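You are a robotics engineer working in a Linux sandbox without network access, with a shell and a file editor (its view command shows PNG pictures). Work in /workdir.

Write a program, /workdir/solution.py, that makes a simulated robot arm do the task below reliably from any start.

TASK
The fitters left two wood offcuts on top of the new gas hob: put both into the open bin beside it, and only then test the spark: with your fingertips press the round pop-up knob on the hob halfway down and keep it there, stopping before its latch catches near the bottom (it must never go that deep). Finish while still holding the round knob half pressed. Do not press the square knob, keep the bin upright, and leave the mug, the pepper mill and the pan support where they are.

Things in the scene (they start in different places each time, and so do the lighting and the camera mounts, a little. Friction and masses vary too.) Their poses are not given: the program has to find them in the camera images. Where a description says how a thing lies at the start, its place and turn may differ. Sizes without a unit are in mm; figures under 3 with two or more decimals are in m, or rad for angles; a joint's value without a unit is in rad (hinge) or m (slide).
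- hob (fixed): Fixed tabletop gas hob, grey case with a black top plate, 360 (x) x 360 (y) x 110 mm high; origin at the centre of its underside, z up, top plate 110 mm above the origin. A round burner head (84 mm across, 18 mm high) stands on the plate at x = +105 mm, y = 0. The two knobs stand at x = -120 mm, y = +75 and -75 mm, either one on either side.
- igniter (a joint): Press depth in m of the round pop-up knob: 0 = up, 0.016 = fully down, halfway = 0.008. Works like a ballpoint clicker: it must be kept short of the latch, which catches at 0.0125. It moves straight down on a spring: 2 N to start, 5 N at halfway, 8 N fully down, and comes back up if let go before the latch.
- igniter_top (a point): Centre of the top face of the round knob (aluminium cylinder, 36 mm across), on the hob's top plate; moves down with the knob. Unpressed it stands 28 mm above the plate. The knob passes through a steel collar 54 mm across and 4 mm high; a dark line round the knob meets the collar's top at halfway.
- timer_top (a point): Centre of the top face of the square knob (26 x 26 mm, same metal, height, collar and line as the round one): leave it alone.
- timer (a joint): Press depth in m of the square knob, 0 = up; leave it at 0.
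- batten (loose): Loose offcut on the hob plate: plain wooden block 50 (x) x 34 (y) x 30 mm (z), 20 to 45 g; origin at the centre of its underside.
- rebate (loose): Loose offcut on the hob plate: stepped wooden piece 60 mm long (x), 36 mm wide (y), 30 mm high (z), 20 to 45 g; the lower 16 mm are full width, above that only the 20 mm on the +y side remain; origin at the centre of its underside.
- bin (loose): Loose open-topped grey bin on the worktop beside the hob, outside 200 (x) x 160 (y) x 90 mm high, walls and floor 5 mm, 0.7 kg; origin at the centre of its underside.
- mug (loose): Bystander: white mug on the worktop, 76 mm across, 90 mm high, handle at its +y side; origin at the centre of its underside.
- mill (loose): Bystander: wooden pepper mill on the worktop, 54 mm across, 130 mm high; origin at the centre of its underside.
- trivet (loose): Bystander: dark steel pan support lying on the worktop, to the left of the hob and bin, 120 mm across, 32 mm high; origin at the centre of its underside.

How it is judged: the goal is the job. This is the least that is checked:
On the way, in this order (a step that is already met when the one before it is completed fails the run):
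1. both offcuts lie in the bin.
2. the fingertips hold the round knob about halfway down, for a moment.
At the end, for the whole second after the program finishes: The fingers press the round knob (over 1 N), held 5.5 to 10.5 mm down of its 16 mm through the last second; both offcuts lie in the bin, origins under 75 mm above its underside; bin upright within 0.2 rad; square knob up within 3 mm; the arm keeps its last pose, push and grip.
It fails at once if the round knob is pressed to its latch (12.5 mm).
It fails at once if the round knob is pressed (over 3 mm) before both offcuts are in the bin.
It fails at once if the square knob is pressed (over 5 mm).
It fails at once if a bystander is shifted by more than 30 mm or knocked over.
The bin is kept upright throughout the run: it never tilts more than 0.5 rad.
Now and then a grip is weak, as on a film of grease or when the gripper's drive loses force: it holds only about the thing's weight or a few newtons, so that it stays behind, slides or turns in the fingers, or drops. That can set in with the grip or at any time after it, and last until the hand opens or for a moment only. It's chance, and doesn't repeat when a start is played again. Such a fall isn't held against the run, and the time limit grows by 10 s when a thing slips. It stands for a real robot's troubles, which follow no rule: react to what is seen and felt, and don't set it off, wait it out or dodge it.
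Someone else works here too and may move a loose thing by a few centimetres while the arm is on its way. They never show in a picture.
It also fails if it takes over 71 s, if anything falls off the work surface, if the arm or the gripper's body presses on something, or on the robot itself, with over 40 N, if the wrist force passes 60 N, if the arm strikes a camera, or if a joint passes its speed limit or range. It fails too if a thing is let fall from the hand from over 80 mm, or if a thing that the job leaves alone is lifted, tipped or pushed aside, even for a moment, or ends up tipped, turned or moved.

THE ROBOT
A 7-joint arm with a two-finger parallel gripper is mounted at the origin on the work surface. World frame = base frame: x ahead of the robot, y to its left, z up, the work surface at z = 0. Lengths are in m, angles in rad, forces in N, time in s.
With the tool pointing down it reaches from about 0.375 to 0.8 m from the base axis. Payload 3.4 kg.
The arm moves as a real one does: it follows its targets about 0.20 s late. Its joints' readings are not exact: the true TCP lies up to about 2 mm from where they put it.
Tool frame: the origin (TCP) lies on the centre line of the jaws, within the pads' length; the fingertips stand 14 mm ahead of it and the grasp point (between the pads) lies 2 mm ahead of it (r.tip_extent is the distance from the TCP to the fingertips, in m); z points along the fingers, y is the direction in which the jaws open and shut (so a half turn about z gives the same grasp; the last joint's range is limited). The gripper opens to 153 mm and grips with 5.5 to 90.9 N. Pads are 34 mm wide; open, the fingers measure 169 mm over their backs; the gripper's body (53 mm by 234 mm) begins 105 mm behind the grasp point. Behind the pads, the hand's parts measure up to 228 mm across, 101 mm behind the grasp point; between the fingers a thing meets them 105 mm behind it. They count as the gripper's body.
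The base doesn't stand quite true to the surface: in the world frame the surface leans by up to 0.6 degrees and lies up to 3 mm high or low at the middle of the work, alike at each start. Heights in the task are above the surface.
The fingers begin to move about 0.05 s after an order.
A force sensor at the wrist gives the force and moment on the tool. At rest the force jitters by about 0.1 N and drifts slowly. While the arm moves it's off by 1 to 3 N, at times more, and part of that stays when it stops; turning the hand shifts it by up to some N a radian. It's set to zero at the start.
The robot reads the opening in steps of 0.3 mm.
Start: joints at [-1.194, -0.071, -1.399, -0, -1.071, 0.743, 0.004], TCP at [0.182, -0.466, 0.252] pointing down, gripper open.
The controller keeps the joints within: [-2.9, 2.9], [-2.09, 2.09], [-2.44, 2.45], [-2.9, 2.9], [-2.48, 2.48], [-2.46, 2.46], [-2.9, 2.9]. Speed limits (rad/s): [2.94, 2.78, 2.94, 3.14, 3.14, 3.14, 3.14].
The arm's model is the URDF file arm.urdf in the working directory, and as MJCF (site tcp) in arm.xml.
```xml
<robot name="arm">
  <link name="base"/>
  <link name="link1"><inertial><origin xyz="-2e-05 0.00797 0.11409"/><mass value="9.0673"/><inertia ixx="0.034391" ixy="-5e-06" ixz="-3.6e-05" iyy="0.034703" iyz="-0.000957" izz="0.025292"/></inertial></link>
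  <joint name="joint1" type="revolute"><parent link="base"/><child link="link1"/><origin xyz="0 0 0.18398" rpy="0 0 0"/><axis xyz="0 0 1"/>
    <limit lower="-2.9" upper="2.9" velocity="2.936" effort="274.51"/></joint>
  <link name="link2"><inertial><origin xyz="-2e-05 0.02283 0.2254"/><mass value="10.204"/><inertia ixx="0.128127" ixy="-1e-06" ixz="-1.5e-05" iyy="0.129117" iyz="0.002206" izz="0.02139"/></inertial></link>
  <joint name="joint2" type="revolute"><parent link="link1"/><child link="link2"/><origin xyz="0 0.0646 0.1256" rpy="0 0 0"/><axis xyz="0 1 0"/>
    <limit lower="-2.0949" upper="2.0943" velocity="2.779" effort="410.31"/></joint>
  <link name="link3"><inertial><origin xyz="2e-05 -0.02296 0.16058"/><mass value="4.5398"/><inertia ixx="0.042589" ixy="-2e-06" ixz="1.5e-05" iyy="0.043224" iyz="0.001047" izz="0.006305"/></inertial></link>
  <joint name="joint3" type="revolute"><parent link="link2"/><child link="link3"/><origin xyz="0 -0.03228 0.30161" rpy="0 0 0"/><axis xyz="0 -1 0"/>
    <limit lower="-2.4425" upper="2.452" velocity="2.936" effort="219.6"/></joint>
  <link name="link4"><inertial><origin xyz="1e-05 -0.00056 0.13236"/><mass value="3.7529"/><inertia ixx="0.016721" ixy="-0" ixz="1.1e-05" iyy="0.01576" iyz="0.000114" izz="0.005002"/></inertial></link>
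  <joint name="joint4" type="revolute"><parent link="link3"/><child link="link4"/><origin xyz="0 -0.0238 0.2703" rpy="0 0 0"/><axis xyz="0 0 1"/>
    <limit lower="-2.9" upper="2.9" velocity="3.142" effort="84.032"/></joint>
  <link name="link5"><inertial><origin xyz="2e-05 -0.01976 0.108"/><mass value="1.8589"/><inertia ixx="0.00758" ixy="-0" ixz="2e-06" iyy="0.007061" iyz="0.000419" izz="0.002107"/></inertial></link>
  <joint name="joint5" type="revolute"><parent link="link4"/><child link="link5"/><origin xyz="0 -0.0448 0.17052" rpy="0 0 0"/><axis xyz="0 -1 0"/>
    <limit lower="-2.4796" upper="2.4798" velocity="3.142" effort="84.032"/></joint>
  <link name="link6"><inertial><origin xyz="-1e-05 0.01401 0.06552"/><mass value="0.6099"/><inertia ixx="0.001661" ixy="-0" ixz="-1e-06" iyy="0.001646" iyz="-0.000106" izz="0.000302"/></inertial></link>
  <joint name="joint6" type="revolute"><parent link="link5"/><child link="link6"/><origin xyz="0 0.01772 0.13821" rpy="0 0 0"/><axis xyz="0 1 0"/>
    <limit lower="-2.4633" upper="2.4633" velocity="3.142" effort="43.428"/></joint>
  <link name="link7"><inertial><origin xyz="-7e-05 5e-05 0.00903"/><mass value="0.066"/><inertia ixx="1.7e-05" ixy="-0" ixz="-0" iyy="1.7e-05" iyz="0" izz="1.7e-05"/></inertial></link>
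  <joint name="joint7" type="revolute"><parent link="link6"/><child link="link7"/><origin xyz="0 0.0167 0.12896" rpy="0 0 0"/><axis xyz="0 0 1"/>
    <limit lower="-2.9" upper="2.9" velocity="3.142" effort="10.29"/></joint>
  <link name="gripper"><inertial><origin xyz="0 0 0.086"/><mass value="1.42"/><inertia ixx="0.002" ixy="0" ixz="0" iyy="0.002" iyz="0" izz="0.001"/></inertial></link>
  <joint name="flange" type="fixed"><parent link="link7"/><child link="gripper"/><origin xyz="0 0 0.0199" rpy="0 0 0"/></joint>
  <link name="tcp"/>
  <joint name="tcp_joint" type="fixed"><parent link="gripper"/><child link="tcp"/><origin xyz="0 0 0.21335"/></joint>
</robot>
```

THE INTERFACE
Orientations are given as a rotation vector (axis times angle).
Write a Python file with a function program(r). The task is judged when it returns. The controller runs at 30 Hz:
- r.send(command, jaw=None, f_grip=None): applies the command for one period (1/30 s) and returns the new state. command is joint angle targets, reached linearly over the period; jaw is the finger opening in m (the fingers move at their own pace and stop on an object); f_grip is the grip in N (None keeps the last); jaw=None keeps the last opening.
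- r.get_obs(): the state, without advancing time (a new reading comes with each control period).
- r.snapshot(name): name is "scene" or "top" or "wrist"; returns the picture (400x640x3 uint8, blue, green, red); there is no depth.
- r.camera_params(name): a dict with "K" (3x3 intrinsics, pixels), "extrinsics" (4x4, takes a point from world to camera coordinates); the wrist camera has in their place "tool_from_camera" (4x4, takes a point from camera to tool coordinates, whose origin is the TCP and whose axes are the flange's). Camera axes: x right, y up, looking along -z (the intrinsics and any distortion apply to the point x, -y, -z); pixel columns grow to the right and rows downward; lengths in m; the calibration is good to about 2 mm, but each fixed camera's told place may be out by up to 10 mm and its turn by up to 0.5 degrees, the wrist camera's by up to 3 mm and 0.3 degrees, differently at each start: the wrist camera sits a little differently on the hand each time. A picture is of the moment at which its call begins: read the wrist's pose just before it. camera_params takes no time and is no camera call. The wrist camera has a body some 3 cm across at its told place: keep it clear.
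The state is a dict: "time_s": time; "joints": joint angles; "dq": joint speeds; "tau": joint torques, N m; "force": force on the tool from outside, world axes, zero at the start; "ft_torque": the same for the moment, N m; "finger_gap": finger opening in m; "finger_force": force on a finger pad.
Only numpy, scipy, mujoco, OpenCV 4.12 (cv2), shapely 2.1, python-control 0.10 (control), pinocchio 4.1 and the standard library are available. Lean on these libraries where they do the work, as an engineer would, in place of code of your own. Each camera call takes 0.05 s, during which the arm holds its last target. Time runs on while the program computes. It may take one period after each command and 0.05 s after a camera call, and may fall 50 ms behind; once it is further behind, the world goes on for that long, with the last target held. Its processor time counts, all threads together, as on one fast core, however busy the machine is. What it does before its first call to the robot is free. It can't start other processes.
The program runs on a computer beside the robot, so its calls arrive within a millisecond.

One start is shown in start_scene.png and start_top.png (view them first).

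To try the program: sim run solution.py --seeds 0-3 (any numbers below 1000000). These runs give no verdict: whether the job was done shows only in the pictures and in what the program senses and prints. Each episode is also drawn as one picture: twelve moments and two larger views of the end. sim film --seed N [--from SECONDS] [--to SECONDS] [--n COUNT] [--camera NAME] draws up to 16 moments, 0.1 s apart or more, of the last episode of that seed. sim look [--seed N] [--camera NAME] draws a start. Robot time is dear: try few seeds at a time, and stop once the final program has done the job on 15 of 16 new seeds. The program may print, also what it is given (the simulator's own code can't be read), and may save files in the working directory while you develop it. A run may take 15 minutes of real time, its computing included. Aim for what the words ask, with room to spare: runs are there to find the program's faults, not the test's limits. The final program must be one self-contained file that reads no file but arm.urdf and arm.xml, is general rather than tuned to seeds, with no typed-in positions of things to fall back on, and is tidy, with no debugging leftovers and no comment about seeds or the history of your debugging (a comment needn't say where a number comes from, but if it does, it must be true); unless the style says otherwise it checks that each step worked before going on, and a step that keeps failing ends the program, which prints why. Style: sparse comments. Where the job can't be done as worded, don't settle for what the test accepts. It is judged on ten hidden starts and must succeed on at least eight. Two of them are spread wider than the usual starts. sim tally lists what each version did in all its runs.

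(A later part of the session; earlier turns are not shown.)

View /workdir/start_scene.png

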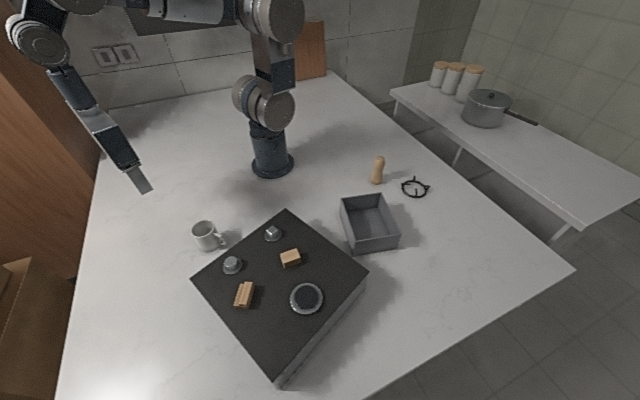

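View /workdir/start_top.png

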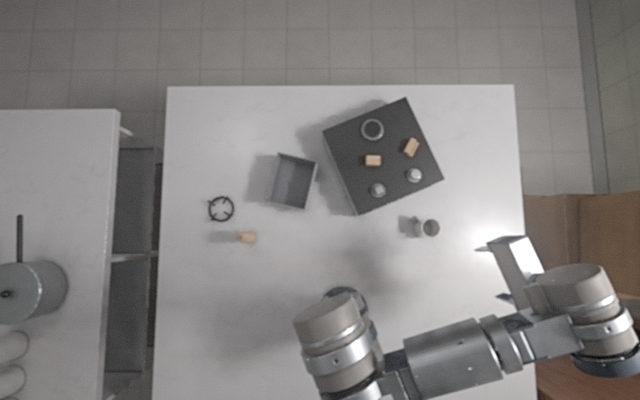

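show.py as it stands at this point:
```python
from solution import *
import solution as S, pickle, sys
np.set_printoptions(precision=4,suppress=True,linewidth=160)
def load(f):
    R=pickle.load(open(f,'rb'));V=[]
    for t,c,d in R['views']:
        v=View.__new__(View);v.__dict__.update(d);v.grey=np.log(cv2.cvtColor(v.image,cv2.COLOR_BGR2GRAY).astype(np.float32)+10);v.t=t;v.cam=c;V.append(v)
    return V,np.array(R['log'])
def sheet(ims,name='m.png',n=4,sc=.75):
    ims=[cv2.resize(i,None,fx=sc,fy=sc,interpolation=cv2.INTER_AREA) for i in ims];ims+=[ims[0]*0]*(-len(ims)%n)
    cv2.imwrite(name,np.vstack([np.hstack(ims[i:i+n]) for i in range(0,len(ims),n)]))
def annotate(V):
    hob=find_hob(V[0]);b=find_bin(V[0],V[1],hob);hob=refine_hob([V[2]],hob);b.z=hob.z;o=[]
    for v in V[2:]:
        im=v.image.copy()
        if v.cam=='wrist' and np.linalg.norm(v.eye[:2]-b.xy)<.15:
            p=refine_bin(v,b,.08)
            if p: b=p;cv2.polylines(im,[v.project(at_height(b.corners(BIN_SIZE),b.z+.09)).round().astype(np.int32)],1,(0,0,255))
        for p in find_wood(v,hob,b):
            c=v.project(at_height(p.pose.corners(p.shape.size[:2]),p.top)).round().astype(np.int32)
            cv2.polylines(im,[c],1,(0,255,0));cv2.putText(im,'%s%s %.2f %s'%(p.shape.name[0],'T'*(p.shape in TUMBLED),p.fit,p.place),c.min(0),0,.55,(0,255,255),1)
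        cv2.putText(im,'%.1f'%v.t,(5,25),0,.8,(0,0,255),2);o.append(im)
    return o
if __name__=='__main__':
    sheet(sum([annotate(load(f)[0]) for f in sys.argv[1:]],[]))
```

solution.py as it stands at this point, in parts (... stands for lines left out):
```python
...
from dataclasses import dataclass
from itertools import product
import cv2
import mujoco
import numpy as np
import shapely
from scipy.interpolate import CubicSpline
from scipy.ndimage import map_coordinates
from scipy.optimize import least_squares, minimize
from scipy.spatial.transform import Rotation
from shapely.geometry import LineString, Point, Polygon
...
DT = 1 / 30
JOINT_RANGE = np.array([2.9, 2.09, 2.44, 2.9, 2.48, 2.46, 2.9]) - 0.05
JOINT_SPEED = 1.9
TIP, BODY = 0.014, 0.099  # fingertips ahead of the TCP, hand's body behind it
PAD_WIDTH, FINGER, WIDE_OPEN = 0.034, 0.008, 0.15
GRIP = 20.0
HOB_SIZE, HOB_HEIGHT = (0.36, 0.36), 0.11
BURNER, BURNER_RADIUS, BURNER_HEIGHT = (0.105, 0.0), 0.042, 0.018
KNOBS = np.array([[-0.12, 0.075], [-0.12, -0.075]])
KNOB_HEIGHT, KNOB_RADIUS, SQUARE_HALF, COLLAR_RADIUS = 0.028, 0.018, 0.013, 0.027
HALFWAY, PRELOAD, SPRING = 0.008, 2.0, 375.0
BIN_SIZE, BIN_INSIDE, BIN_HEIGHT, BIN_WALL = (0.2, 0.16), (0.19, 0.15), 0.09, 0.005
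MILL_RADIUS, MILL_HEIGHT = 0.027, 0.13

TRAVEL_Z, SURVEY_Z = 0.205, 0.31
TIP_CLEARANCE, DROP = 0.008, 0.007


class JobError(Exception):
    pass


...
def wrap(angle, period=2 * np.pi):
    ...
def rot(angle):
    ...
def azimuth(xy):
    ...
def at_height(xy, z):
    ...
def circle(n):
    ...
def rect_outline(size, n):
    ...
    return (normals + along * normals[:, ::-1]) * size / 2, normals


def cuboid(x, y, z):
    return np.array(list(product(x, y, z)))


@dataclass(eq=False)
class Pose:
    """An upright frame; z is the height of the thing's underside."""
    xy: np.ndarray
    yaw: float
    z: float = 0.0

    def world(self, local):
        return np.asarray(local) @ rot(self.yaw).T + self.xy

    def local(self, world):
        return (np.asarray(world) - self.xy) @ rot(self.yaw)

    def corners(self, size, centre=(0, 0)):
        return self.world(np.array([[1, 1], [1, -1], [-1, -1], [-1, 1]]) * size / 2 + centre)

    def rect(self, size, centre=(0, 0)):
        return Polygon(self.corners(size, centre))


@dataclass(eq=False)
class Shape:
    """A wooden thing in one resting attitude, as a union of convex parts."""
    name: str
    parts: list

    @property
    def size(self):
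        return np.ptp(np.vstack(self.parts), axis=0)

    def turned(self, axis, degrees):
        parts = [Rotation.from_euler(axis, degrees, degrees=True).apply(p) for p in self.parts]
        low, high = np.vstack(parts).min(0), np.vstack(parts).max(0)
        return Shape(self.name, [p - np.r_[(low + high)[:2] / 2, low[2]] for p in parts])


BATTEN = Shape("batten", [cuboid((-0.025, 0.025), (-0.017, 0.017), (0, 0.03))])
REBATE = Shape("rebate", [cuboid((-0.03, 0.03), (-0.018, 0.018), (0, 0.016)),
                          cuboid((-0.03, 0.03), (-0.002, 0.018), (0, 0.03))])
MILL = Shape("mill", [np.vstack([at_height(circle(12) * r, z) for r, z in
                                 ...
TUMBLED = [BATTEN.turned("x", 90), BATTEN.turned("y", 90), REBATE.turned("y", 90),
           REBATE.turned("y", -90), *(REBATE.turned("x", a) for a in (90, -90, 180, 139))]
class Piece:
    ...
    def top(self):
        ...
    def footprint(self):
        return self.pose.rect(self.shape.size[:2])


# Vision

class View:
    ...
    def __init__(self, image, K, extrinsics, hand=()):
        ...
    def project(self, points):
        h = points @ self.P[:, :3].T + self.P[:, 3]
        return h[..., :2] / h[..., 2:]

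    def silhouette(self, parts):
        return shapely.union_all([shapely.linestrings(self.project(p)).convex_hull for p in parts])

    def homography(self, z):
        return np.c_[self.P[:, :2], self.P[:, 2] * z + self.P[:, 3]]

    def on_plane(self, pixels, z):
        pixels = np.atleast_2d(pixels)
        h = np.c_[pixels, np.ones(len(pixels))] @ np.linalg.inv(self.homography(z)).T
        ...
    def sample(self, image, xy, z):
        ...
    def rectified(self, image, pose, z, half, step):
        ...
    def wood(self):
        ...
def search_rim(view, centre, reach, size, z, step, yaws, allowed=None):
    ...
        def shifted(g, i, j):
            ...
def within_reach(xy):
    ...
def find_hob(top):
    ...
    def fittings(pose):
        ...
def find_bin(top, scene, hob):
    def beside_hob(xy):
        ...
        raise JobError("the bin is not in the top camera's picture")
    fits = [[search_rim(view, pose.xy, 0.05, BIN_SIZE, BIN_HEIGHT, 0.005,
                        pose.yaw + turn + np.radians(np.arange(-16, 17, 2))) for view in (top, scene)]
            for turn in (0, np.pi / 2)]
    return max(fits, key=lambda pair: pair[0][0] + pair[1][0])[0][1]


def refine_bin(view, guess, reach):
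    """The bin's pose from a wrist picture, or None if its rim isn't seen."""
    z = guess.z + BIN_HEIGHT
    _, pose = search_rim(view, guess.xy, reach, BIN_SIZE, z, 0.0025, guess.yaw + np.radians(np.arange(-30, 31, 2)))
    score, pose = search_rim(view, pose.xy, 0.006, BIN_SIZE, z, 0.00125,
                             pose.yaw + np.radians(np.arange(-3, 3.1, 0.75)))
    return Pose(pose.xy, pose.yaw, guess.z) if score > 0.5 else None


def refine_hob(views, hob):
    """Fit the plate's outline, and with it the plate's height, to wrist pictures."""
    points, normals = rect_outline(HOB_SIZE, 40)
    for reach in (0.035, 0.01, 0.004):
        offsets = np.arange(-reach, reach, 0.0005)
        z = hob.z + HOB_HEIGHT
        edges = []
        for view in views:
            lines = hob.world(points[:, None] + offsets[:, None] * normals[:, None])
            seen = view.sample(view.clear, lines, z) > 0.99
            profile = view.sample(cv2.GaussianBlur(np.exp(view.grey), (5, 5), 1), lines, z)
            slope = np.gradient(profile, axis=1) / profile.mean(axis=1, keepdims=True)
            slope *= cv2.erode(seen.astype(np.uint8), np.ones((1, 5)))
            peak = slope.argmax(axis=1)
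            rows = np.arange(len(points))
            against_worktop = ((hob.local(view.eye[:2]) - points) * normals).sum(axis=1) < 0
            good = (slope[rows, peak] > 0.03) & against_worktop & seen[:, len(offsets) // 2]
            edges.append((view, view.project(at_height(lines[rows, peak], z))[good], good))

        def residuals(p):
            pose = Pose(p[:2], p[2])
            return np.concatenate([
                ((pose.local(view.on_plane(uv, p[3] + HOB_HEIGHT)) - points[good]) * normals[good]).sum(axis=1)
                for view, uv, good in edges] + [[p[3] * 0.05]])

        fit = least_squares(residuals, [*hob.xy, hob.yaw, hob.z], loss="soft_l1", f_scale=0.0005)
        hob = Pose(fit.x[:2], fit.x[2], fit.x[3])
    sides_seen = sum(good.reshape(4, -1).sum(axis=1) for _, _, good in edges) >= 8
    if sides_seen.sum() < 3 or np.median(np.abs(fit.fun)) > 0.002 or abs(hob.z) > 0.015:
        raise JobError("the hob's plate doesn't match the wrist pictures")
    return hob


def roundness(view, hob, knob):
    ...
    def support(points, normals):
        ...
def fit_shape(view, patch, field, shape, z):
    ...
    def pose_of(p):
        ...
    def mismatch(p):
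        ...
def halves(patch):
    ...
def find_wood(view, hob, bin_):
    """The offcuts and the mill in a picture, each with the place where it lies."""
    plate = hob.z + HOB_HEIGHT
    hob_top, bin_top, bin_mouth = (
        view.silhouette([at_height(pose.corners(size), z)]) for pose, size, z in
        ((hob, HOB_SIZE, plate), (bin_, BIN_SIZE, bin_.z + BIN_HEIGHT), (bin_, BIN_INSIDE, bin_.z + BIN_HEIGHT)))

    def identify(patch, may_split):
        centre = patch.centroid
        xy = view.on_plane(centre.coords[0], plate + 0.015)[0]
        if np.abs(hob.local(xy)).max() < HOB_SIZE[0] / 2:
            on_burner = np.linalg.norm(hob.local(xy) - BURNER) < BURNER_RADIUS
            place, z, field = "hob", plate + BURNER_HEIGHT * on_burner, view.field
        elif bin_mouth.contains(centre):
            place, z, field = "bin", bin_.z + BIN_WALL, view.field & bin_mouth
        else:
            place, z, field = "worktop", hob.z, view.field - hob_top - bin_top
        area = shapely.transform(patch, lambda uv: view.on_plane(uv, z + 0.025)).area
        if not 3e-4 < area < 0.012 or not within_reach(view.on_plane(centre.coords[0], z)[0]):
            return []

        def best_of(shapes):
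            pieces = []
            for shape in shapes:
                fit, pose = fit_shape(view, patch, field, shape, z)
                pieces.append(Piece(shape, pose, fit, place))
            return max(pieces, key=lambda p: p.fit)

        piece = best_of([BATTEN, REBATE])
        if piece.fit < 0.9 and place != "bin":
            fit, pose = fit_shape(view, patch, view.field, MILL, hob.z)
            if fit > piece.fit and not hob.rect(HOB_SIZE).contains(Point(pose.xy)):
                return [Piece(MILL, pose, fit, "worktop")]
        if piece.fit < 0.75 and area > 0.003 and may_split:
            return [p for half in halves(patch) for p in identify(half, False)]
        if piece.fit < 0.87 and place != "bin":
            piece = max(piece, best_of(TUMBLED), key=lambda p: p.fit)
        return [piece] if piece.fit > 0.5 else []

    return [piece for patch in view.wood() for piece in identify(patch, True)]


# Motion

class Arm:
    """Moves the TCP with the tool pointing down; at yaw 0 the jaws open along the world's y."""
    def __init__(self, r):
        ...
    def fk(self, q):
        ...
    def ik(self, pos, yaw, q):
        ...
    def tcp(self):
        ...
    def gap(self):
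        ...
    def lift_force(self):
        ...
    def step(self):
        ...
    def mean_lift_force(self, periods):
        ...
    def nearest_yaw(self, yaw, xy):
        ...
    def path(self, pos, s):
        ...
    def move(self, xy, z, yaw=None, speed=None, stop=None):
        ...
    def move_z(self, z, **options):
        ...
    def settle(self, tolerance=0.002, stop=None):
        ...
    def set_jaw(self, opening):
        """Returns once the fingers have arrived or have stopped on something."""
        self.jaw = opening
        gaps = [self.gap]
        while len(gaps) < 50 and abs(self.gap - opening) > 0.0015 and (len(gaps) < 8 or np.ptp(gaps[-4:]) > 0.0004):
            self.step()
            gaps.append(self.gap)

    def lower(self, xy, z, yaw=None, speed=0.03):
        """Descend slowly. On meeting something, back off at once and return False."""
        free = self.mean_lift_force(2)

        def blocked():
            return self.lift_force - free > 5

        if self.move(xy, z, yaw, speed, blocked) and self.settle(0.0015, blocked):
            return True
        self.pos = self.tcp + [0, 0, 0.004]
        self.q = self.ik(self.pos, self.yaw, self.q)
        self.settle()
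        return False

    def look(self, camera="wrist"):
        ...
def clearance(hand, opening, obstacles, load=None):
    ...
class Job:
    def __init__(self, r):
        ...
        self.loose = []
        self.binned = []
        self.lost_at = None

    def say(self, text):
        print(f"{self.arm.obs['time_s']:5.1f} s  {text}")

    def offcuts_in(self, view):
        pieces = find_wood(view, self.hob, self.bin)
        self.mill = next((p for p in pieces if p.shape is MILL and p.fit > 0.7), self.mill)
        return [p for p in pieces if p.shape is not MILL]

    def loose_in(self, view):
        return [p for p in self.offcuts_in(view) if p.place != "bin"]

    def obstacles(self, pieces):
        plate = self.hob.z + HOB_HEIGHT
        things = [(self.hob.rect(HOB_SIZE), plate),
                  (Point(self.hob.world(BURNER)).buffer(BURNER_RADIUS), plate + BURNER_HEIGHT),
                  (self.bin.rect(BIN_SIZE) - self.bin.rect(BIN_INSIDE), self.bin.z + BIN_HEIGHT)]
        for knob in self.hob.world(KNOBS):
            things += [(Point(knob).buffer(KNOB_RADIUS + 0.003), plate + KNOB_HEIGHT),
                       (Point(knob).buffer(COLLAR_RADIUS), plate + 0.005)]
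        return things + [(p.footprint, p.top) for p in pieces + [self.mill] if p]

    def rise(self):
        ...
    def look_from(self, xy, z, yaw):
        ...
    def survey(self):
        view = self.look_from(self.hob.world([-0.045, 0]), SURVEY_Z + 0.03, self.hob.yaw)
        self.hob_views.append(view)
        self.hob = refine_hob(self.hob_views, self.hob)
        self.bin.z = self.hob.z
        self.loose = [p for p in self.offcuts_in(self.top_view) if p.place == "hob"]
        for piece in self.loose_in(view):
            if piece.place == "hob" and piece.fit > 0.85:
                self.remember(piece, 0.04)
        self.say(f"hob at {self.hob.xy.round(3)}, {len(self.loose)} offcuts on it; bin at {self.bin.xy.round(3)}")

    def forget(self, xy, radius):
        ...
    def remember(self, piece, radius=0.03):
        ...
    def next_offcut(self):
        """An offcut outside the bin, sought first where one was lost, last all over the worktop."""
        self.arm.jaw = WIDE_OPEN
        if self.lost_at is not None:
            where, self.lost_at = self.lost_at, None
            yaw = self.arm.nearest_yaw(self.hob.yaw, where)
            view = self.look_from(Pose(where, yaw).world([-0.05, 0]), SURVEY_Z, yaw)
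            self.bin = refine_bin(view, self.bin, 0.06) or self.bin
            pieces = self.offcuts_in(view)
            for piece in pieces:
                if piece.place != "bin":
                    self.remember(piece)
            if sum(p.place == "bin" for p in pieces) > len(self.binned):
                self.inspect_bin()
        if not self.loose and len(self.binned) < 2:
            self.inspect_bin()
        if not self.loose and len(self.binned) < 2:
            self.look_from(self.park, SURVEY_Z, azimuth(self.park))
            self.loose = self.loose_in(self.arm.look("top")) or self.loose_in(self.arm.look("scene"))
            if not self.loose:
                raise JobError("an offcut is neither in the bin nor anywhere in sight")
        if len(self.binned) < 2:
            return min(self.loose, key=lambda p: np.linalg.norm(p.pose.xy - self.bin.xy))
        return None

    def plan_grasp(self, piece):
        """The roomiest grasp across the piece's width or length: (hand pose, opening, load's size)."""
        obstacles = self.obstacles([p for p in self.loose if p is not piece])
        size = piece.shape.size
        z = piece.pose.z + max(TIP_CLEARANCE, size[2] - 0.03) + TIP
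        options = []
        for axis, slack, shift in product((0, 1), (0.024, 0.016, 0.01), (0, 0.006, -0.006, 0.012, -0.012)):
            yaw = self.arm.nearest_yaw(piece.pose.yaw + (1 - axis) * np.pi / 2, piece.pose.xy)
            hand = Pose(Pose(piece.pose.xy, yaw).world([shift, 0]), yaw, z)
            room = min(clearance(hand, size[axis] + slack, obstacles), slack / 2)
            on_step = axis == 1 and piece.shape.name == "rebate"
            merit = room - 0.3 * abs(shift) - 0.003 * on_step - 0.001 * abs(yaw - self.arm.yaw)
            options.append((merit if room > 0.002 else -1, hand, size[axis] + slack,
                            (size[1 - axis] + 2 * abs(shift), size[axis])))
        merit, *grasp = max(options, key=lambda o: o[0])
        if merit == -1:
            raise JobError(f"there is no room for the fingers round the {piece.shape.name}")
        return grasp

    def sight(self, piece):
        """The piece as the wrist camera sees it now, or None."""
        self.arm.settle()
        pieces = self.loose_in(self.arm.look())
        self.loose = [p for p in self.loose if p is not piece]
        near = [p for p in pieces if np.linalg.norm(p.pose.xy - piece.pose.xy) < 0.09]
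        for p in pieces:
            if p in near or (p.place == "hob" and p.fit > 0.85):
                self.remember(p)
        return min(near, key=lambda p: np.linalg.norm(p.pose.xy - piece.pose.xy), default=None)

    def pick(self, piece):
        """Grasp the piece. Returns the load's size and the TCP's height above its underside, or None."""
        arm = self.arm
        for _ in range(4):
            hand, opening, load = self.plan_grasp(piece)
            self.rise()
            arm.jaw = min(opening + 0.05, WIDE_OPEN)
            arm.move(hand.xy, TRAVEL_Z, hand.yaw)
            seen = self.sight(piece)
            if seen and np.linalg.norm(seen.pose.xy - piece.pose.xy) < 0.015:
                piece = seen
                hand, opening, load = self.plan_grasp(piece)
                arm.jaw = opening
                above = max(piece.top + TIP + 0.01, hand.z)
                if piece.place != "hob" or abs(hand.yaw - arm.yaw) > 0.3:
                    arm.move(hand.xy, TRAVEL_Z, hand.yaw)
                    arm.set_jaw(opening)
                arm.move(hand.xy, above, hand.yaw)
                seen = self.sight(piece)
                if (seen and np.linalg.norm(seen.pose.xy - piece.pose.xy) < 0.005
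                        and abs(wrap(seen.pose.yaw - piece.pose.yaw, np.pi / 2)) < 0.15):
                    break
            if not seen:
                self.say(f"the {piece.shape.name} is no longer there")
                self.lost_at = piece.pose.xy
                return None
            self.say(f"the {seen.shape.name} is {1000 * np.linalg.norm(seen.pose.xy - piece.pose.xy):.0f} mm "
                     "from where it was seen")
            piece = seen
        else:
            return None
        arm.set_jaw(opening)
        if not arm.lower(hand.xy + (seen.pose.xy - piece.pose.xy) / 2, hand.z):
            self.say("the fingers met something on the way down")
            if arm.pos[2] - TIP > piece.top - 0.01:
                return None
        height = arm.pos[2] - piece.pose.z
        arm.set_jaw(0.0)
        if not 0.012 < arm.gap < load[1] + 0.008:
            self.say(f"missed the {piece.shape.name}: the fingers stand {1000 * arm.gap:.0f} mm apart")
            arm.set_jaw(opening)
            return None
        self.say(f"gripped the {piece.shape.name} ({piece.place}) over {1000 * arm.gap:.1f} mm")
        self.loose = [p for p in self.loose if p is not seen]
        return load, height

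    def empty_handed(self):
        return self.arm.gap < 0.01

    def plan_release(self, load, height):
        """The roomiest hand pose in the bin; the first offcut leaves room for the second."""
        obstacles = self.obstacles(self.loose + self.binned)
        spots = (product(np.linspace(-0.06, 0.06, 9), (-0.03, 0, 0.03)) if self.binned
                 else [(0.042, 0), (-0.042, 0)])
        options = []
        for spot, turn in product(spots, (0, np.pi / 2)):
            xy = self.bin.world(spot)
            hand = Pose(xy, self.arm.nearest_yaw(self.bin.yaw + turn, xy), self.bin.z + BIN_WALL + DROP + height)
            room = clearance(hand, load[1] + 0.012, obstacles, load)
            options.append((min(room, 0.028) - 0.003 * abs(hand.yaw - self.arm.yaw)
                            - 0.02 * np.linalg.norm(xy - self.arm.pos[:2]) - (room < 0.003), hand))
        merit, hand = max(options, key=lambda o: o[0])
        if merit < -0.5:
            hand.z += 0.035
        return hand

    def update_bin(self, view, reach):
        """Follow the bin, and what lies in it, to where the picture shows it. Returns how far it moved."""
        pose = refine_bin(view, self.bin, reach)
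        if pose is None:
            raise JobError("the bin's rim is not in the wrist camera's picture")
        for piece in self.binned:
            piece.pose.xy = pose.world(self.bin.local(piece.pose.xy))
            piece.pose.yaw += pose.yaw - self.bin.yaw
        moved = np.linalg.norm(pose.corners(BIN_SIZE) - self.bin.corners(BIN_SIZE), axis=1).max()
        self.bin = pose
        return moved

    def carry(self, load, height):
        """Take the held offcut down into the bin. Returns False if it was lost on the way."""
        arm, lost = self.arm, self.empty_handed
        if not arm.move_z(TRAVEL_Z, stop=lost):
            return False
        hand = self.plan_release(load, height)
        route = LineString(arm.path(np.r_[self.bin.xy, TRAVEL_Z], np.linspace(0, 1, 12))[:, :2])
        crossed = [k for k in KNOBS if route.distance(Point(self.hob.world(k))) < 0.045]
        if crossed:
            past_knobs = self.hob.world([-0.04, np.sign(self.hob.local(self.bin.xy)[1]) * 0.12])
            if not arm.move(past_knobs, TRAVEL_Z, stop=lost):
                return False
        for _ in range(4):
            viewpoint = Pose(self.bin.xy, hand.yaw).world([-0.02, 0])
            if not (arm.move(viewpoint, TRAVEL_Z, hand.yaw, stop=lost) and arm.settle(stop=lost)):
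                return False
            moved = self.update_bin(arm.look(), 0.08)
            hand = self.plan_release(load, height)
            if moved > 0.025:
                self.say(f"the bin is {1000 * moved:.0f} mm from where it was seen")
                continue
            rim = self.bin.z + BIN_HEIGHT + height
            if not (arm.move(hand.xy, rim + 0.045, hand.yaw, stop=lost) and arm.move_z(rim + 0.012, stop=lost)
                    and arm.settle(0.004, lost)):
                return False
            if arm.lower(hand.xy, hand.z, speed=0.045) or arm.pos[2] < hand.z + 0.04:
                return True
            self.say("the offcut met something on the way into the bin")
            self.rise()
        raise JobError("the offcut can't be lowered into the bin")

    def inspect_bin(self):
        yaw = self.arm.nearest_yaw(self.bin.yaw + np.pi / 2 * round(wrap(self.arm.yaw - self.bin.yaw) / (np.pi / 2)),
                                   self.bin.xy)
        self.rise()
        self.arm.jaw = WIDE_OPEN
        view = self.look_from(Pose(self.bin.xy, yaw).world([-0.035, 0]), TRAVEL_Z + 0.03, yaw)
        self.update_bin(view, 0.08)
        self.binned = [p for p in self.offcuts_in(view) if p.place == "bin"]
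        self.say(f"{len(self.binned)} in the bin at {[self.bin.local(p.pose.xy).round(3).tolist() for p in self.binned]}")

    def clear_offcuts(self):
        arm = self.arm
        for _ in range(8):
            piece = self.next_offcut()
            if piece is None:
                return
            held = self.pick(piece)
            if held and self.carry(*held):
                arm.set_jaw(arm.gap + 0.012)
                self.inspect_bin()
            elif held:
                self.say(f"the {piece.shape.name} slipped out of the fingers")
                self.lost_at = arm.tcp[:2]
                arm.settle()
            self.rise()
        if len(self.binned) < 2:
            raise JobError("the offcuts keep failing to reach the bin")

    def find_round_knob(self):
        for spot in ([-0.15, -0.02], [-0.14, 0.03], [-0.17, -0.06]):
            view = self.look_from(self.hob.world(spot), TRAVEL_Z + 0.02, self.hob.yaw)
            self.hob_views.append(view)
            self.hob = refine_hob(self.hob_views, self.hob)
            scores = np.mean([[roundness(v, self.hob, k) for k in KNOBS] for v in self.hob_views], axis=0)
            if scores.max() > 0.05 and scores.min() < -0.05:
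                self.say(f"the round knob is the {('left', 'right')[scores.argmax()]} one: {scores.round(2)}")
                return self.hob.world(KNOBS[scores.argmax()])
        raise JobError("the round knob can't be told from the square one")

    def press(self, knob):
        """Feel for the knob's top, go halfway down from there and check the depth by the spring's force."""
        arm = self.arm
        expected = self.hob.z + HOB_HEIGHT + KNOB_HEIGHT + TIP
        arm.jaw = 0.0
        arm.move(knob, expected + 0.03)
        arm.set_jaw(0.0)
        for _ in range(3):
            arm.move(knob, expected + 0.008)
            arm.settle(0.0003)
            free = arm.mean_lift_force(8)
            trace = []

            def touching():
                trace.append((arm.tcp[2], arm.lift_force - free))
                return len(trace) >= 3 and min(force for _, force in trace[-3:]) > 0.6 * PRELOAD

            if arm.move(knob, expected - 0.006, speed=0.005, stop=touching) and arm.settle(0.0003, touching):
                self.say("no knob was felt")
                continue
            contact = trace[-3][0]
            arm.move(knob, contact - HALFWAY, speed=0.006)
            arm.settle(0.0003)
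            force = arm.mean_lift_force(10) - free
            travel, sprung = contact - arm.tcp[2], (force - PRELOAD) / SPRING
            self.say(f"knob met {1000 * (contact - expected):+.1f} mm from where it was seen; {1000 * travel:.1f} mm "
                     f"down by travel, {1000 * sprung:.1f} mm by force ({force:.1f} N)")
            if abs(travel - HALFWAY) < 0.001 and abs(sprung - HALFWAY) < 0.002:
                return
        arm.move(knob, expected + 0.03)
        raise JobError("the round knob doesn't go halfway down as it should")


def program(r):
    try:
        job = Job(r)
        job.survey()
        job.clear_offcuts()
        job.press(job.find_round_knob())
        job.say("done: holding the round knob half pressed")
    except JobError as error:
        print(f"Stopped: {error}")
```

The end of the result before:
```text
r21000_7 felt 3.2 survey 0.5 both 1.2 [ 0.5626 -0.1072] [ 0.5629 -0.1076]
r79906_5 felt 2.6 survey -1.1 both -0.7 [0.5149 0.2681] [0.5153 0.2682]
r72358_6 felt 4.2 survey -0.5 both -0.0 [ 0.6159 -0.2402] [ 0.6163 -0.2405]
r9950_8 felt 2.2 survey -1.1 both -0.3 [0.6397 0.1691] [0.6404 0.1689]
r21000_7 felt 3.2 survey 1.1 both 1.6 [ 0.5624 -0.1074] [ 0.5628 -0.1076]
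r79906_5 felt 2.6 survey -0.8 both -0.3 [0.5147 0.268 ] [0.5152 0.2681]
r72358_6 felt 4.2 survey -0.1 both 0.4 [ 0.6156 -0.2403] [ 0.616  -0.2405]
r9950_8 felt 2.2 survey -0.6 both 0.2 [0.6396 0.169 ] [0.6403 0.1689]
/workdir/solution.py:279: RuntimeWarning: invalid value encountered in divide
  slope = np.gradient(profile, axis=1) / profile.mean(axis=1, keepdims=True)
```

```bash
cd /workdir; python3 - <<'E'
exec(open('ed.py').read())
rep("profile.mean(axis=1, keepdims=True)","(profile.mean(axis=1, keepdims=True) + 1)")
rep("TIP_CLEARANCE, DROP = 0.008, 0.007","TIP_CLEARANCE, DROP = 0.01, 0.007")
between("    def press(self, knob):","def program(r):",'''    def press(self, knob):
        """Feel for the knob's top, go halfway down from there and check the depth by the spring's force."""
        arm = self.arm
        expected = self.hob.z + HOB_HEIGHT + KNOB_HEIGHT + TIP
        arm.jaw = 0.0
        arm.move(knob, expected + 0.035)
        arm.set_jaw(0.0)
        for _ in range(3):
            arm.move(knob, expected + 0.012)
            arm.settle(0.0003)
            free = arm.mean_lift_force(8)
            trace = []

            def record():
                trace.append((arm.tcp[2], arm.lift_force - free))

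            def touching():
                record()
                return len(trace) >= 3 and min(force for _, force in trace[-3:]) > 0.6 * PRELOAD

            if arm.move(knob, expected - 0.005, speed=0.006, stop=touching) and arm.settle(0.0003, touching):
                self.say("no knob was felt")
                continue
            arm.move(knob, trace[-3][0] - 0.6 * HALFWAY, speed=0.006, stop=record)
            contact = spring_onset(*np.transpose(trace))
            arm.move(knob, contact - HALFWAY, speed=0.006)
            arm.settle(0.0003)
            force = arm.mean_lift_force(10) - free
            depth = contact - arm.tcp[2]
            self.say(f"knob met {1000 * (contact - expected):+.1f} mm from where it was seen, "
                     f"pressed {1000 * depth:.1f} mm with {force:.1f} N")
            if abs(depth - HALFWAY) < 0.001 and abs(force - PRELOAD - SPRING * HALFWAY) < 1.3:
                return
        arm.move(knob, expected + 0.035)
        raise JobError("the round knob doesn't go halfway down as it should")


''')
rep('''# The job
''','''def spring_onset(heights, forces):
    """The height at which the knob's spring best explains the forces felt, whatever the sensor's offset."""
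    onsets = np.arange(heights.min(), heights.max(), 0.0001)
    depths = onsets[:, None] - heights
    return onsets[np.var(forces - (depths > 0) * (PRELOAD + SPRING * depths), axis=1).argmin()]


# The job
''')
save()
E
cat > inj.py <<'E'

_carry, _step2 = Job.carry, Arm.step
INJ = dict(job=None, n=0, left=0)
def carry(self, *a):
    INJ['job'] = self
    try: return _carry(self, *a)
    finally: INJ['job'] = None
def step2(self):
    j = INJ['job']
    if j and INJ['n'] == 0 and self.tcp[2] > .18:
        d = j.hob.rect(HOB_SIZE).exterior.distance(Point(self.tcp[:2])) * (-1 if j.hob.rect(HOB_SIZE).contains(Point(self.tcp[:2])) else 1)
        if d > WHERE: INJ.update(n=1, left=4); print('inject', self.tcp)
    if INJ['left']:
        INJ['left'] -= 1; keep = self.jaw; self.jaw = self.gap + .004; _step2(self); self.jaw = keep
    else: _step2(self)
Arm.step, Job.carry = step2, carry
E
(cat solution.py rec.py inj.py; echo "WHERE=-0.07") > dev.py; sim run dev.py --seeds 5-7
```

```text
seed 5: ran (41.89 s, 0.57 s of it while the program computed)
  peaks (forces smoothed over 0.04 s; joint_speed as a share of its limit): {'wrist_N': 4.93, 'joint_speed': 0.59}
  printed:
      2.5 s  hob at [0.52  0.254], 2 offcuts on it; bin at [ 0.601 -0.235]
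      6.5 s  gripped the batten (hob) over 49.9 mm
    inject [0.5088282  0.12294473 0.18005096]
      7.6 s  the batten slipped out of the fingers
     12.9 s  gripped the batten (hob) over 49.9 mm
     21.0 s  1 in the bin at [[-0.046, 0.002]]
     25.4 s  gripped the rebate (hob) over 60.2 mm
     33.7 s  2 in the bin at [[-0.044, 0.002], [0.023, -0.002]]
     35.4 s  the round knob is the left one: [ 0.42 -0.19]
     40.5 s  knob met +4.3 mm from where it was seen, pressed 7.9 mm with 5.1 N
     40.5 s  done: holding the round knob half pressed
    data/r56526_10.pkl
seed 6: ran (42.79 s, 0.91 s of it while the program computed)
  peaks (forces smoothed over 0.04 s; joint_speed as a share of its limit): {'wrist_N': 4.93, 'joint_speed': 0.52}
  printed:
      2.5 s  hob at [ 0.663 -0.104], 2 offcuts on it; bin at [0.546 0.266]
      6.9 s  gripped the rebate (hob) over 59.9 mm
    inject [0.64301814 0.01498716 0.20392123]
      8.5 s  the rebate slipped out of the fingers
     13.9 s  gripped the rebate (hob) over 59.9 mm
     21.7 s  1 in the bin at [[-0.045, -0.001]]
     26.0 s  gripped the batten (hob) over 33.9 mm
     34.1 s  2 in the bin at [[-0.045, -0.001], [0.031, -0.0]]
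     35.8 s  the round knob is the right one: [-0.08  0.41]
     41.4 s  knob met +1.1 mm from where it was seen, pressed 8.0 mm with 4.6 N
     41.4 s  done: holding the round knob half pressed
    data/r83326_9.pkl
seed 7: ran (42.56 s, 0.86 s of it while the program computed)
  peaks (forces smoothed over 0.04 s; joint_speed as a share of its limit): {'wrist_N': 4.96, 'joint_speed': 0.58}
  printed:
      2.5 s  hob at [0.582 0.21 ], 2 offcuts on it; bin at [ 0.558 -0.142]
      6.7 s  gripped the rebate (hob) over 59.9 mm
    inject [0.62260253 0.10172702 0.20375702]
      8.3 s  the rebate slipped out of the fingers
     13.6 s  gripped the rebate (hob) over 60.2 mm
     21.2 s  1 in the bin at [[-0.043, 0.0]]
     23.1 s  the batten is 16 mm from where it was seen
     26.3 s  gripped the batten (hob) over 34.5 mm
     34.3 s  2 in the bin at [[-0.043, 0.001], [0.033, 0.002]]
     35.9 s  the round knob is the left one: [ 0.46 -0.17]
     41.2 s  knob met +3.3 mm from where it was seen, pressed 8.0 mm with 4.7 N
     41.2 s  done: holding the round knob half pressed
    data/r1903_11.pkl
seed 5 drawn, picture: /workdir/pics/film_13_5.png
seed 6 drawn, picture: /workdir/pics/film_13_6.png
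seed 7 drawn, picture: /workdir/pics/film_13_7.png
3 run
```

```bash
cd /workdir; python3 - <<'E'
exec(open('ed.py').read())
rep("scores.max() > 0.05 and scores.min() < -0.05","scores.max() > 0.15 and scores.min() < 0.05 and np.ptp(scores) > 0.25")
save()
E
(cat solution.py rec.py inj.py; echo "WHERE=-0.015") > dev.py; sim run dev.py --seeds 9-12
```

```text
seed 9: ran (45.73 s, 1.38 s of it while the program computed)
  peaks (forces smoothed over 0.04 s; joint_speed as a share of its limit): {'wrist_N': 5.01, 'joint_speed': 0.59}; upsets: ['bin was moved 22 mm at 17.8 s']
  printed:
      2.8 s  hob at [0.496 0.312], 2 offcuts on it; bin at [ 0.57  -0.267]
      7.7 s  gripped the rebate (hob) over 59.9 mm
    inject [0.55402819 0.13966216 0.20455727]
      9.8 s  the rebate slipped out of the fingers
     15.9 s  gripped the batten (worktop) over 35.9 mm
     24.3 s  1 in the bin at [[0.039, -0.002]]
     28.6 s  gripped the batten (hob) over 49.9 mm
     37.1 s  2 in the bin at [[-0.046, -0.002], [0.039, -0.002]]
     38.8 s  the round knob is the right one: [-0.25  0.35]
     44.3 s  knob met +2.3 mm from where it was seen, pressed 8.0 mm with 4.3 N
     44.3 s  done: holding the round knob half pressed
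    data/r61891_14.pkl
seed 10: ran (43.79 s, 1.18 s of it while the program computed)
  peaks (forces smoothed over 0.04 s; joint_speed as a share of its limit): {'wrist_N': 4.86, 'joint_speed': 0.53}
  printed:
      2.3 s  hob at [ 0.595 -0.217], 2 offcuts on it; bin at [0.549 0.207]
      7.4 s  gripped the rebate (hob) over 59.9 mm
    inject [ 0.64421695 -0.04937173  0.20392412]
      9.1 s  the rebate slipped out of the fingers
     15.2 s  gripped the rebate (worktop) over 59.9 mm
     23.3 s  1 in the bin at [[-0.043, 0.0]]
     27.4 s  gripped the batten (hob) over 34.2 mm
     35.6 s  2 in the bin at [[-0.043, 0.0], [0.027, -0.0]]
     37.4 s  the round knob is the right one: [-0.21  0.37]
     42.4 s  knob met +4.7 mm from where it was seen, pressed 7.9 mm with 4.5 N
     42.4 s  done: holding the round knob half pressed
    data/r83177_13.pkl
seed 11: ran (43.2 s, 0.88 s of it while the program computed)
  peaks (forces smoothed over 0.04 s; joint_speed as a share of its limit): {'wrist_N': 4.88, 'joint_speed': 0.51}
  printed:
      2.5 s  hob at [ 0.66  -0.146], 2 offcuts on it; bin at [0.545 0.26 ]
      6.8 s  gripped the rebate (hob) over 59.9 mm
    inject [0.670965   0.02673666 0.2038917 ]
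      8.5 s  the rebate slipped out of the fingers
     14.8 s  gripped the rebate (worktop) over 36.3 mm
     22.6 s  1 in the bin at [[-0.042, 0.014]]
     27.0 s  gripped the batten (hob) over 33.9 mm
     35.2 s  2 in the bin at [[-0.043, 0.012], [0.03, -0.002]]
     36.8 s  the round knob is the right one: [-0.14  0.31]
     41.8 s  knob met +5.1 mm from where it was seen, pressed 7.9 mm with 4.7 N
     41.8 s  done: holding the round knob half pressed
    data/r68097_15.pkl
seed 12: ran (32.21 s, 0.72 s of it while the program computed)
  peaks (forces smoothed over 0.04 s; joint_speed as a share of its limit): {'wrist_N': 4.95, 'joint_speed': 0.59}
  printed:
      2.6 s  hob at [0.601 0.227], 2 offcuts on it; bin at [ 0.565 -0.086]
      6.7 s  gripped the rebate (hob) over 59.9 mm
    inject [0.59127317 0.05105531 0.20421536]
      8.5 s  the rebate slipped out of the fingers
     10.8 s  1 in the bin at [[-0.085, 0.002]]
     12.6 s  the batten is 17 mm from where it was seen
     15.8 s  gripped the batten (hob) over 33.9 mm
     23.7 s  2 in the bin at [[-0.086, 0.002], [0.001, -0.001]]
     25.1 s  the round knob is the left one: [ 0.43 -0.14]
     30.8 s  knob met +1.1 mm from where it was seen, pressed 7.9 mm with 4.4 N
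     30.8 s  done: holding the round knob half pressed
    data/r34800_12.pkl
seed 9 drawn, picture: /workdir/pics/film_17_9.png
seed 10 drawn, picture: /workdir/pics/film_17_10.png
seed 11 drawn, picture: /workdir/pics/film_17_11.png
seed 12 drawn, picture: /workdir/pics/film_17_12.png
4 run
```

```bash
cd /workdir; python3 - <<'E'
from show import *
o=[]
for f in ('r61891_14','r83177_13','r68097_15','r34800_12'):
    V,L=load(f'data/{f}.pkl');a=annotate(V);o+=a[3:6]+[a[-4]]
sheet(o)
E
```

View /workdir/m.png

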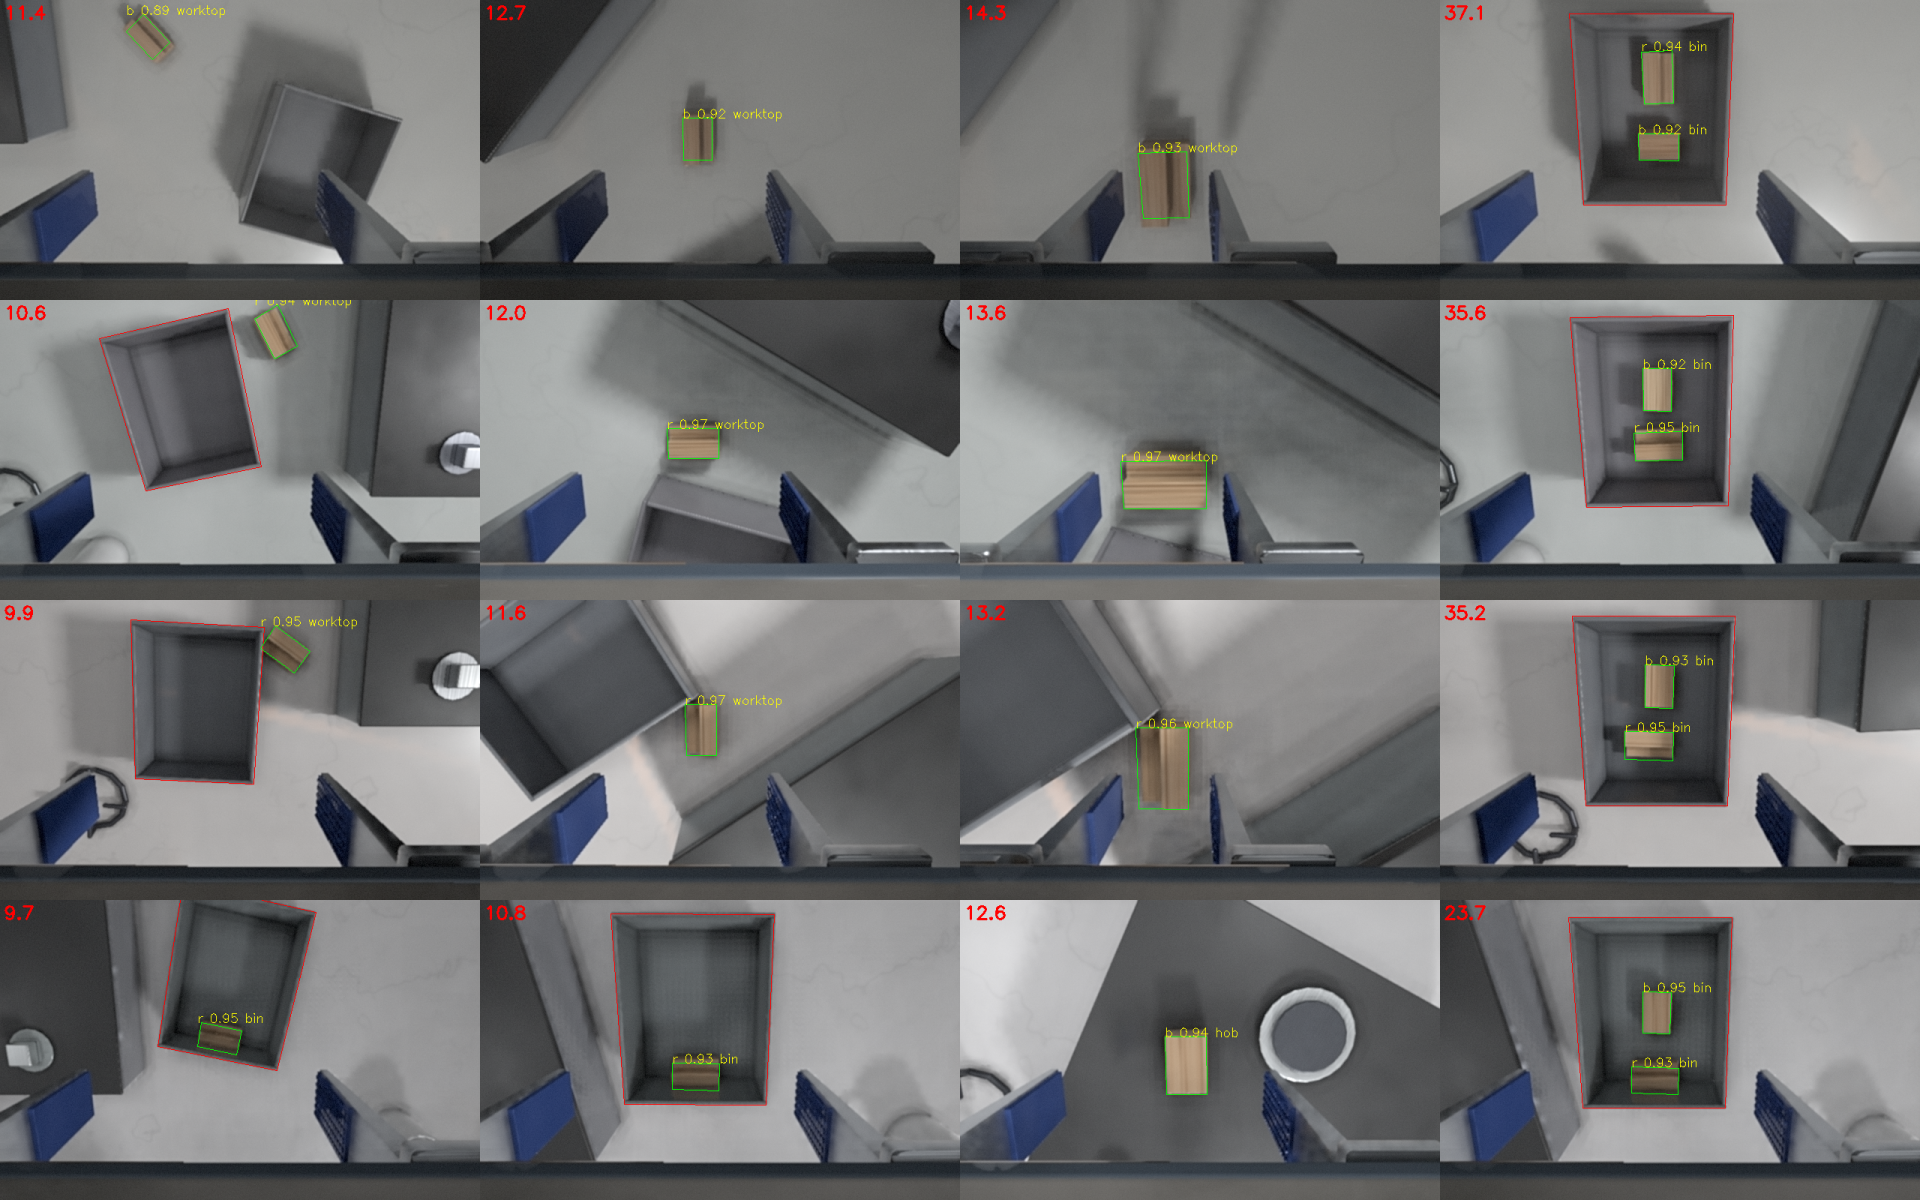

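```bash
cd /workdir; python3 - <<'E'
exec(open('ed.py').read())
rep('''        return self.pose.rect(self.shape.size[:2])
''','''        return self.pose.rect(self.shape.size[:2])

    def distance(self, other):
        return np.linalg.norm(self.pose.xy - other.pose.xy)
''')
rep('''    def homography(self, z):''','''    def shows(self, piece):
        outline = self.silhouette([at_height(shapely.get_coordinates(piece.footprint), piece.top)])
        return (outline & self.field).area > 0.8 * outline.area

    def homography(self, z):''')
rep('''    return [piece for patch in view.wood() for piece in identify(patch, True)]
''','''    pieces = sorted((p for patch in view.wood() for p in identify(patch, True)), key=lambda p: -p.fit)
    return [p for i, p in enumerate(pieces) if all(p.distance(better) > 0.02 for better in pieces[:i])]
''')
between("    def lower(self","        self.pos = self.tcp +",'''    def lower(self, xy, z, speed=0.03, stop=None):
        """Descend slowly. On meeting something or on `stop()`, back off at once and return False."""
        free = self.mean_lift_force(2)

        def blocked():
            return self.lift_force - free > 5 or (stop and stop())

        if self.move(xy, z, speed=speed, stop=blocked) and self.settle(0.0015, blocked):
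            return True
''')
between("    def offcuts_in(self","    def obstacles(",'''    def observe(self, view):
        """Update what is known of the mill and of the offcuts outside the bin. Returns the offcuts seen."""
        pieces = find_wood(view, self.hob, self.bin)
        self.mill = next((p for p in pieces if p.shape is MILL and p.fit > 0.7), self.mill)
        offcuts = [p for p in pieces if p.shape is not MILL]
        outside = [p for p in offcuts if p.place != "bin"]
        known = [p for p in outside if view.shows(p)]
        for piece in [p for p in self.loose if not view.shows(p)] + outside:
            if all(piece.distance(other) > 0.035 for other in known):
                known.append(piece)
        self.loose = known
        return offcuts

''')
between("        self.loose = [p for p in self.offcuts_in(self.top_view)","    def plan_grasp(",'''        self.loose = [p for p in find_wood(self.top_view, self.hob, self.bin) if p.place == "hob"]
        self.observe(view)
        self.say(f"hob at {self.hob.xy.round(3)}, bin at {self.bin.xy.round(3)}")

    def cleared(self):
        return len(self.binned) >= 2 and not any(p.place == "hob" for p in self.loose)

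    def next_offcut(self):
        """An offcut outside the bin, sought first where one was lost, last all over the worktop."""
        self.arm.jaw = WIDE_OPEN
        if self.lost_at is not None:
            where, self.lost_at = self.lost_at, None
            view = self.look_from(where, SURVEY_Z, azimuth(where))
            self.bin = refine_bin(view, self.bin, 0.06, 1.0) or self.bin
            if sum(p.place == "bin" for p in self.observe(view)) > len(self.binned):
                self.inspect_bin()
        if not self.loose and not self.cleared():
            self.inspect_bin()
        if not self.loose and not self.cleared():
            self.look_from(self.park, SURVEY_Z, azimuth(self.park))
            for camera in ("top", "scene"):
                if not self.loose:
                    self.observe(self.arm.look(camera))
        if self.cleared():
            return None
        if not self.loose:
            raise JobError("an offcut is neither in the bin nor anywhere in sight")
        return min(self.loose, key=lambda p: (p.place != "hob", np.linalg.norm(p.pose.xy - self.bin.xy)))

''')
between("    def plan_grasp(","    def empty_handed(",'''    def plan_grasp(self, piece):
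        """The roomiest grasp across the piece's width or length."""
        obstacles = self.obstacles([p for p in self.loose if p is not piece])
        size = piece.shape.size
        z = piece.pose.z + max(TIP_CLEARANCE, size[2] - 0.03) + TIP
        options = []
        for axis, slack, shift in product((0, 1), (0.024, 0.016, 0.01), (0, 0.006, -0.006, 0.012, -0.012)):
            yaw = self.arm.nearest_yaw(piece.pose.yaw + (1 - axis) * np.pi / 2, piece.pose.xy)
            hand = Pose(Pose(piece.pose.xy, yaw).world([shift, 0]), yaw, z)
            room = min(clearance(hand, size[axis] + slack, obstacles), slack / 2)
            on_step = axis == 1 and piece.shape.name == "rebate"
            merit = room - 0.3 * abs(shift) - 0.003 * on_step - 0.001 * abs(yaw - self.arm.yaw) - (room < MIN_ROOM)
            options.append((merit, Grasp(hand, size[axis] + slack, size[axis], size[1 - axis] + 2 * abs(shift), room)))
        return max(options, key=lambda o: o[0])[1]

    def sight(self, piece):
        """The piece as the wrist camera sees it now, or None."""
        self.arm.settle()
        self.loose = [p for p in self.loose if p is not piece]
        self.observe(self.arm.look())
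        return min((p for p in self.loose if p.distance(piece) < 0.09), key=piece.distance, default=None)

    def approach(self, piece):
        """Bring the open fingers to just above the piece, following it if it has moved: (piece, grasp) or None."""
        arm = self.arm
        for _ in range(4):
            grasp = self.plan_grasp(piece)
            self.rise()
            arm.jaw = min(grasp.opening + 0.05, WIDE_OPEN)
            arm.move(grasp.hand.xy, TRAVEL_Z, grasp.hand.yaw)
            seen = self.sight(piece)
            if seen and seen.distance(piece) < 0.025:
                piece, grasp = seen, self.plan_grasp(seen)
                if grasp.room < MIN_ROOM:
                    raise JobError(f"there is no room for the fingers round the {piece.shape.name}")
                if not self.hover(piece, grasp):
                    self.say("the fingers met something on the way down")
                    continue
                seen = self.sight(piece)
                if seen and seen.distance(piece) < 0.005 and abs(wrap(seen.pose.yaw - piece.pose.yaw, np.pi / 2)) < 0.15:
                    grasp.hand.xy += (seen.pose.xy - piece.pose.xy) / 2
                    return seen, grasp
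            if not seen:
                self.say(f"the {piece.shape.name} is no longer there")
                self.lost_at = piece.pose.xy
                return None
            self.say(f"the {seen.shape.name} is {1000 * seen.distance(piece):.0f} mm from where it was seen")
            piece = seen
        return None

    def hover(self, piece, grasp):
        arm, hand = self.arm, grasp.hand
        above = piece.top + TIP + 0.012
        arm.jaw = grasp.opening
        if abs(hand.yaw - arm.yaw) > 0.3:
            arm.move(hand.xy, TRAVEL_Z, hand.yaw)
        arm.move(hand.xy, max(above, self.hob.z + HOB_HEIGHT + KNOB_HEIGHT + TIP + 0.012), hand.yaw)
        arm.set_jaw(grasp.opening)
        return arm.pos[2] < above + 0.001 or (arm.settle() and arm.lower(hand.xy, above, speed=0.04))

    def pick(self, piece, grasp):
        """Close the fingers on the piece. Returns its size in the hand and the TCP's height above its underside."""
        arm = self.arm
        if not arm.lower(grasp.hand.xy, grasp.hand.z):
            self.say("the fingers met something on the way down")
            if arm.pos[2] - TIP > piece.top - 0.01:
                return None
        arm.set_jaw(0.0)
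        if self.empty_handed() or arm.gap > grasp.width + 0.013:
            self.say(f"missed the {piece.shape.name}: the fingers stand {1000 * arm.gap:.0f} mm apart")
            arm.set_jaw(grasp.opening)
            return None
        self.say(f"gripped the {piece.shape.name} ({piece.place}) over {1000 * arm.gap:.1f} mm")
        self.loose = [p for p in self.loose if p is not piece]
        return (grasp.length, arm.gap), arm.pos[2] - piece.pose.z

''')
rep('''# Vision
''','''@dataclass(eq=False)
class Grasp:
    """The hand's pose (z is the TCP's), and the piece's width between the jaws and length along them."""
    hand: Pose
    opening: float
    width: float
    length: float
    room: float


# Vision
''')
rep("TIP_CLEARANCE, DROP = 0.01, 0.007","TIP_CLEARANCE, DROP, MIN_ROOM = 0.01, 0.007, 0.002")
rep("def refine_bin(view, guess, reach):","def refine_bin(view, guess, reach, least_score=0.5):")
rep("if score > 0.5 else","if score > least_score else")
rep('''            held = self.pick(piece)
''','''            ready = self.approach(piece)
            held = ready and self.pick(*ready)
''')
rep('''        if len(self.binned) < 2:
            raise JobError("the offcuts keep''','''        if not self.cleared():
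            raise JobError("the offcuts keep''')
rep('[p for p in self.offcuts_in(view) if p.place == "bin"]','[p for p in self.observe(view) if p.place == "bin"]')
rep('''            if arm.lower(hand.xy, hand.z, speed=0.045) or arm.pos[2] < hand.z + 0.04:
                return True
''','''            arm.lower(hand.xy, hand.z, speed=0.04, stop=lost)
            if lost() or arm.pos[2] < hand.z + 0.04:
                return not lost()
''')
between("            room = clearance(hand, load[1]","    def update_bin(",'''            if within_reach(xy):
                room = clearance(hand, load[1] + 0.012, obstacles, load)
                merit = min(room, 0.028) - 0.003 * abs(hand.yaw - self.arm.yaw) - 0.02 * np.linalg.norm(xy - self.arm.pos[:2])
                options.append((room > MIN_ROOM, merit, hand))
        if not options:
            raise JobError("the bin is out of reach")
        has_room, _, hand = max(options, key=lambda o: o[:2])
        if not has_room:
            hand.z += 0.035
        return hand

''')
save()
E
cat > bump.py <<'E'

def program(r):
    j = Job(r); j.survey(); a = j.arm; a.jaw = 0.04
    for v in (0.03, 0.04):
        xy = j.hob.world([-0.12, 0]); a.move(xy, 0.15); a.settle(); F = []
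        ok = a.lower(xy, 0.11, speed=v, stop=lambda: F.append(a.lift_force))
        print(v, ok, a.tcp[2] - 0.004 - TIP - .11, j.hob.z, np.round(LOG[-25:], 1))
LOG=[]; _s=Arm.step
def st(self): _s(self); LOG.append(self.lift_force)
Arm.step=st
E
cat solution.py bump.py > dev.py; sim run dev.py --seeds 10
```

```text
seed 10: ran (8.64 s, 0.86 s of it while the program computed)
  peaks (forces smoothed over 0.04 s; joint_speed as a share of its limit): {'wrist_N': 47.48, 'joint_speed': 0.38}
  printed:
      2.5 s  hob at [ 0.595 -0.217], bin at [0.549 0.207]
    0.03 False 0.001981700783714485 -0.0007833256127765446 [-0.4 -0.7 -0.3 -0.3  0.2  0.8  0.2  0.   0.2 -0.2  0.  -0.1 -0.2 51.1
     37.2 27.2 20.7  8.3 -0.4  0.1 -0.1 -0.3 -0.5 -0.4 -0.1]
    0.04 False 0.001960875653344213 -0.0007833256127765446 [ 0.1 -0.5  0.3 -0.5 -0.4  0.3 -0.   0.2  0.4  0.4  0.4  0.2 77.3 44.4
     38.9 30.  12.9 -0.3 -0.4 -0.4 -0.5 -0.2 -0.   0.2  0.3]
seed 10 drawn, picture: /workdir/pics/film_18_10.png
1 run
```

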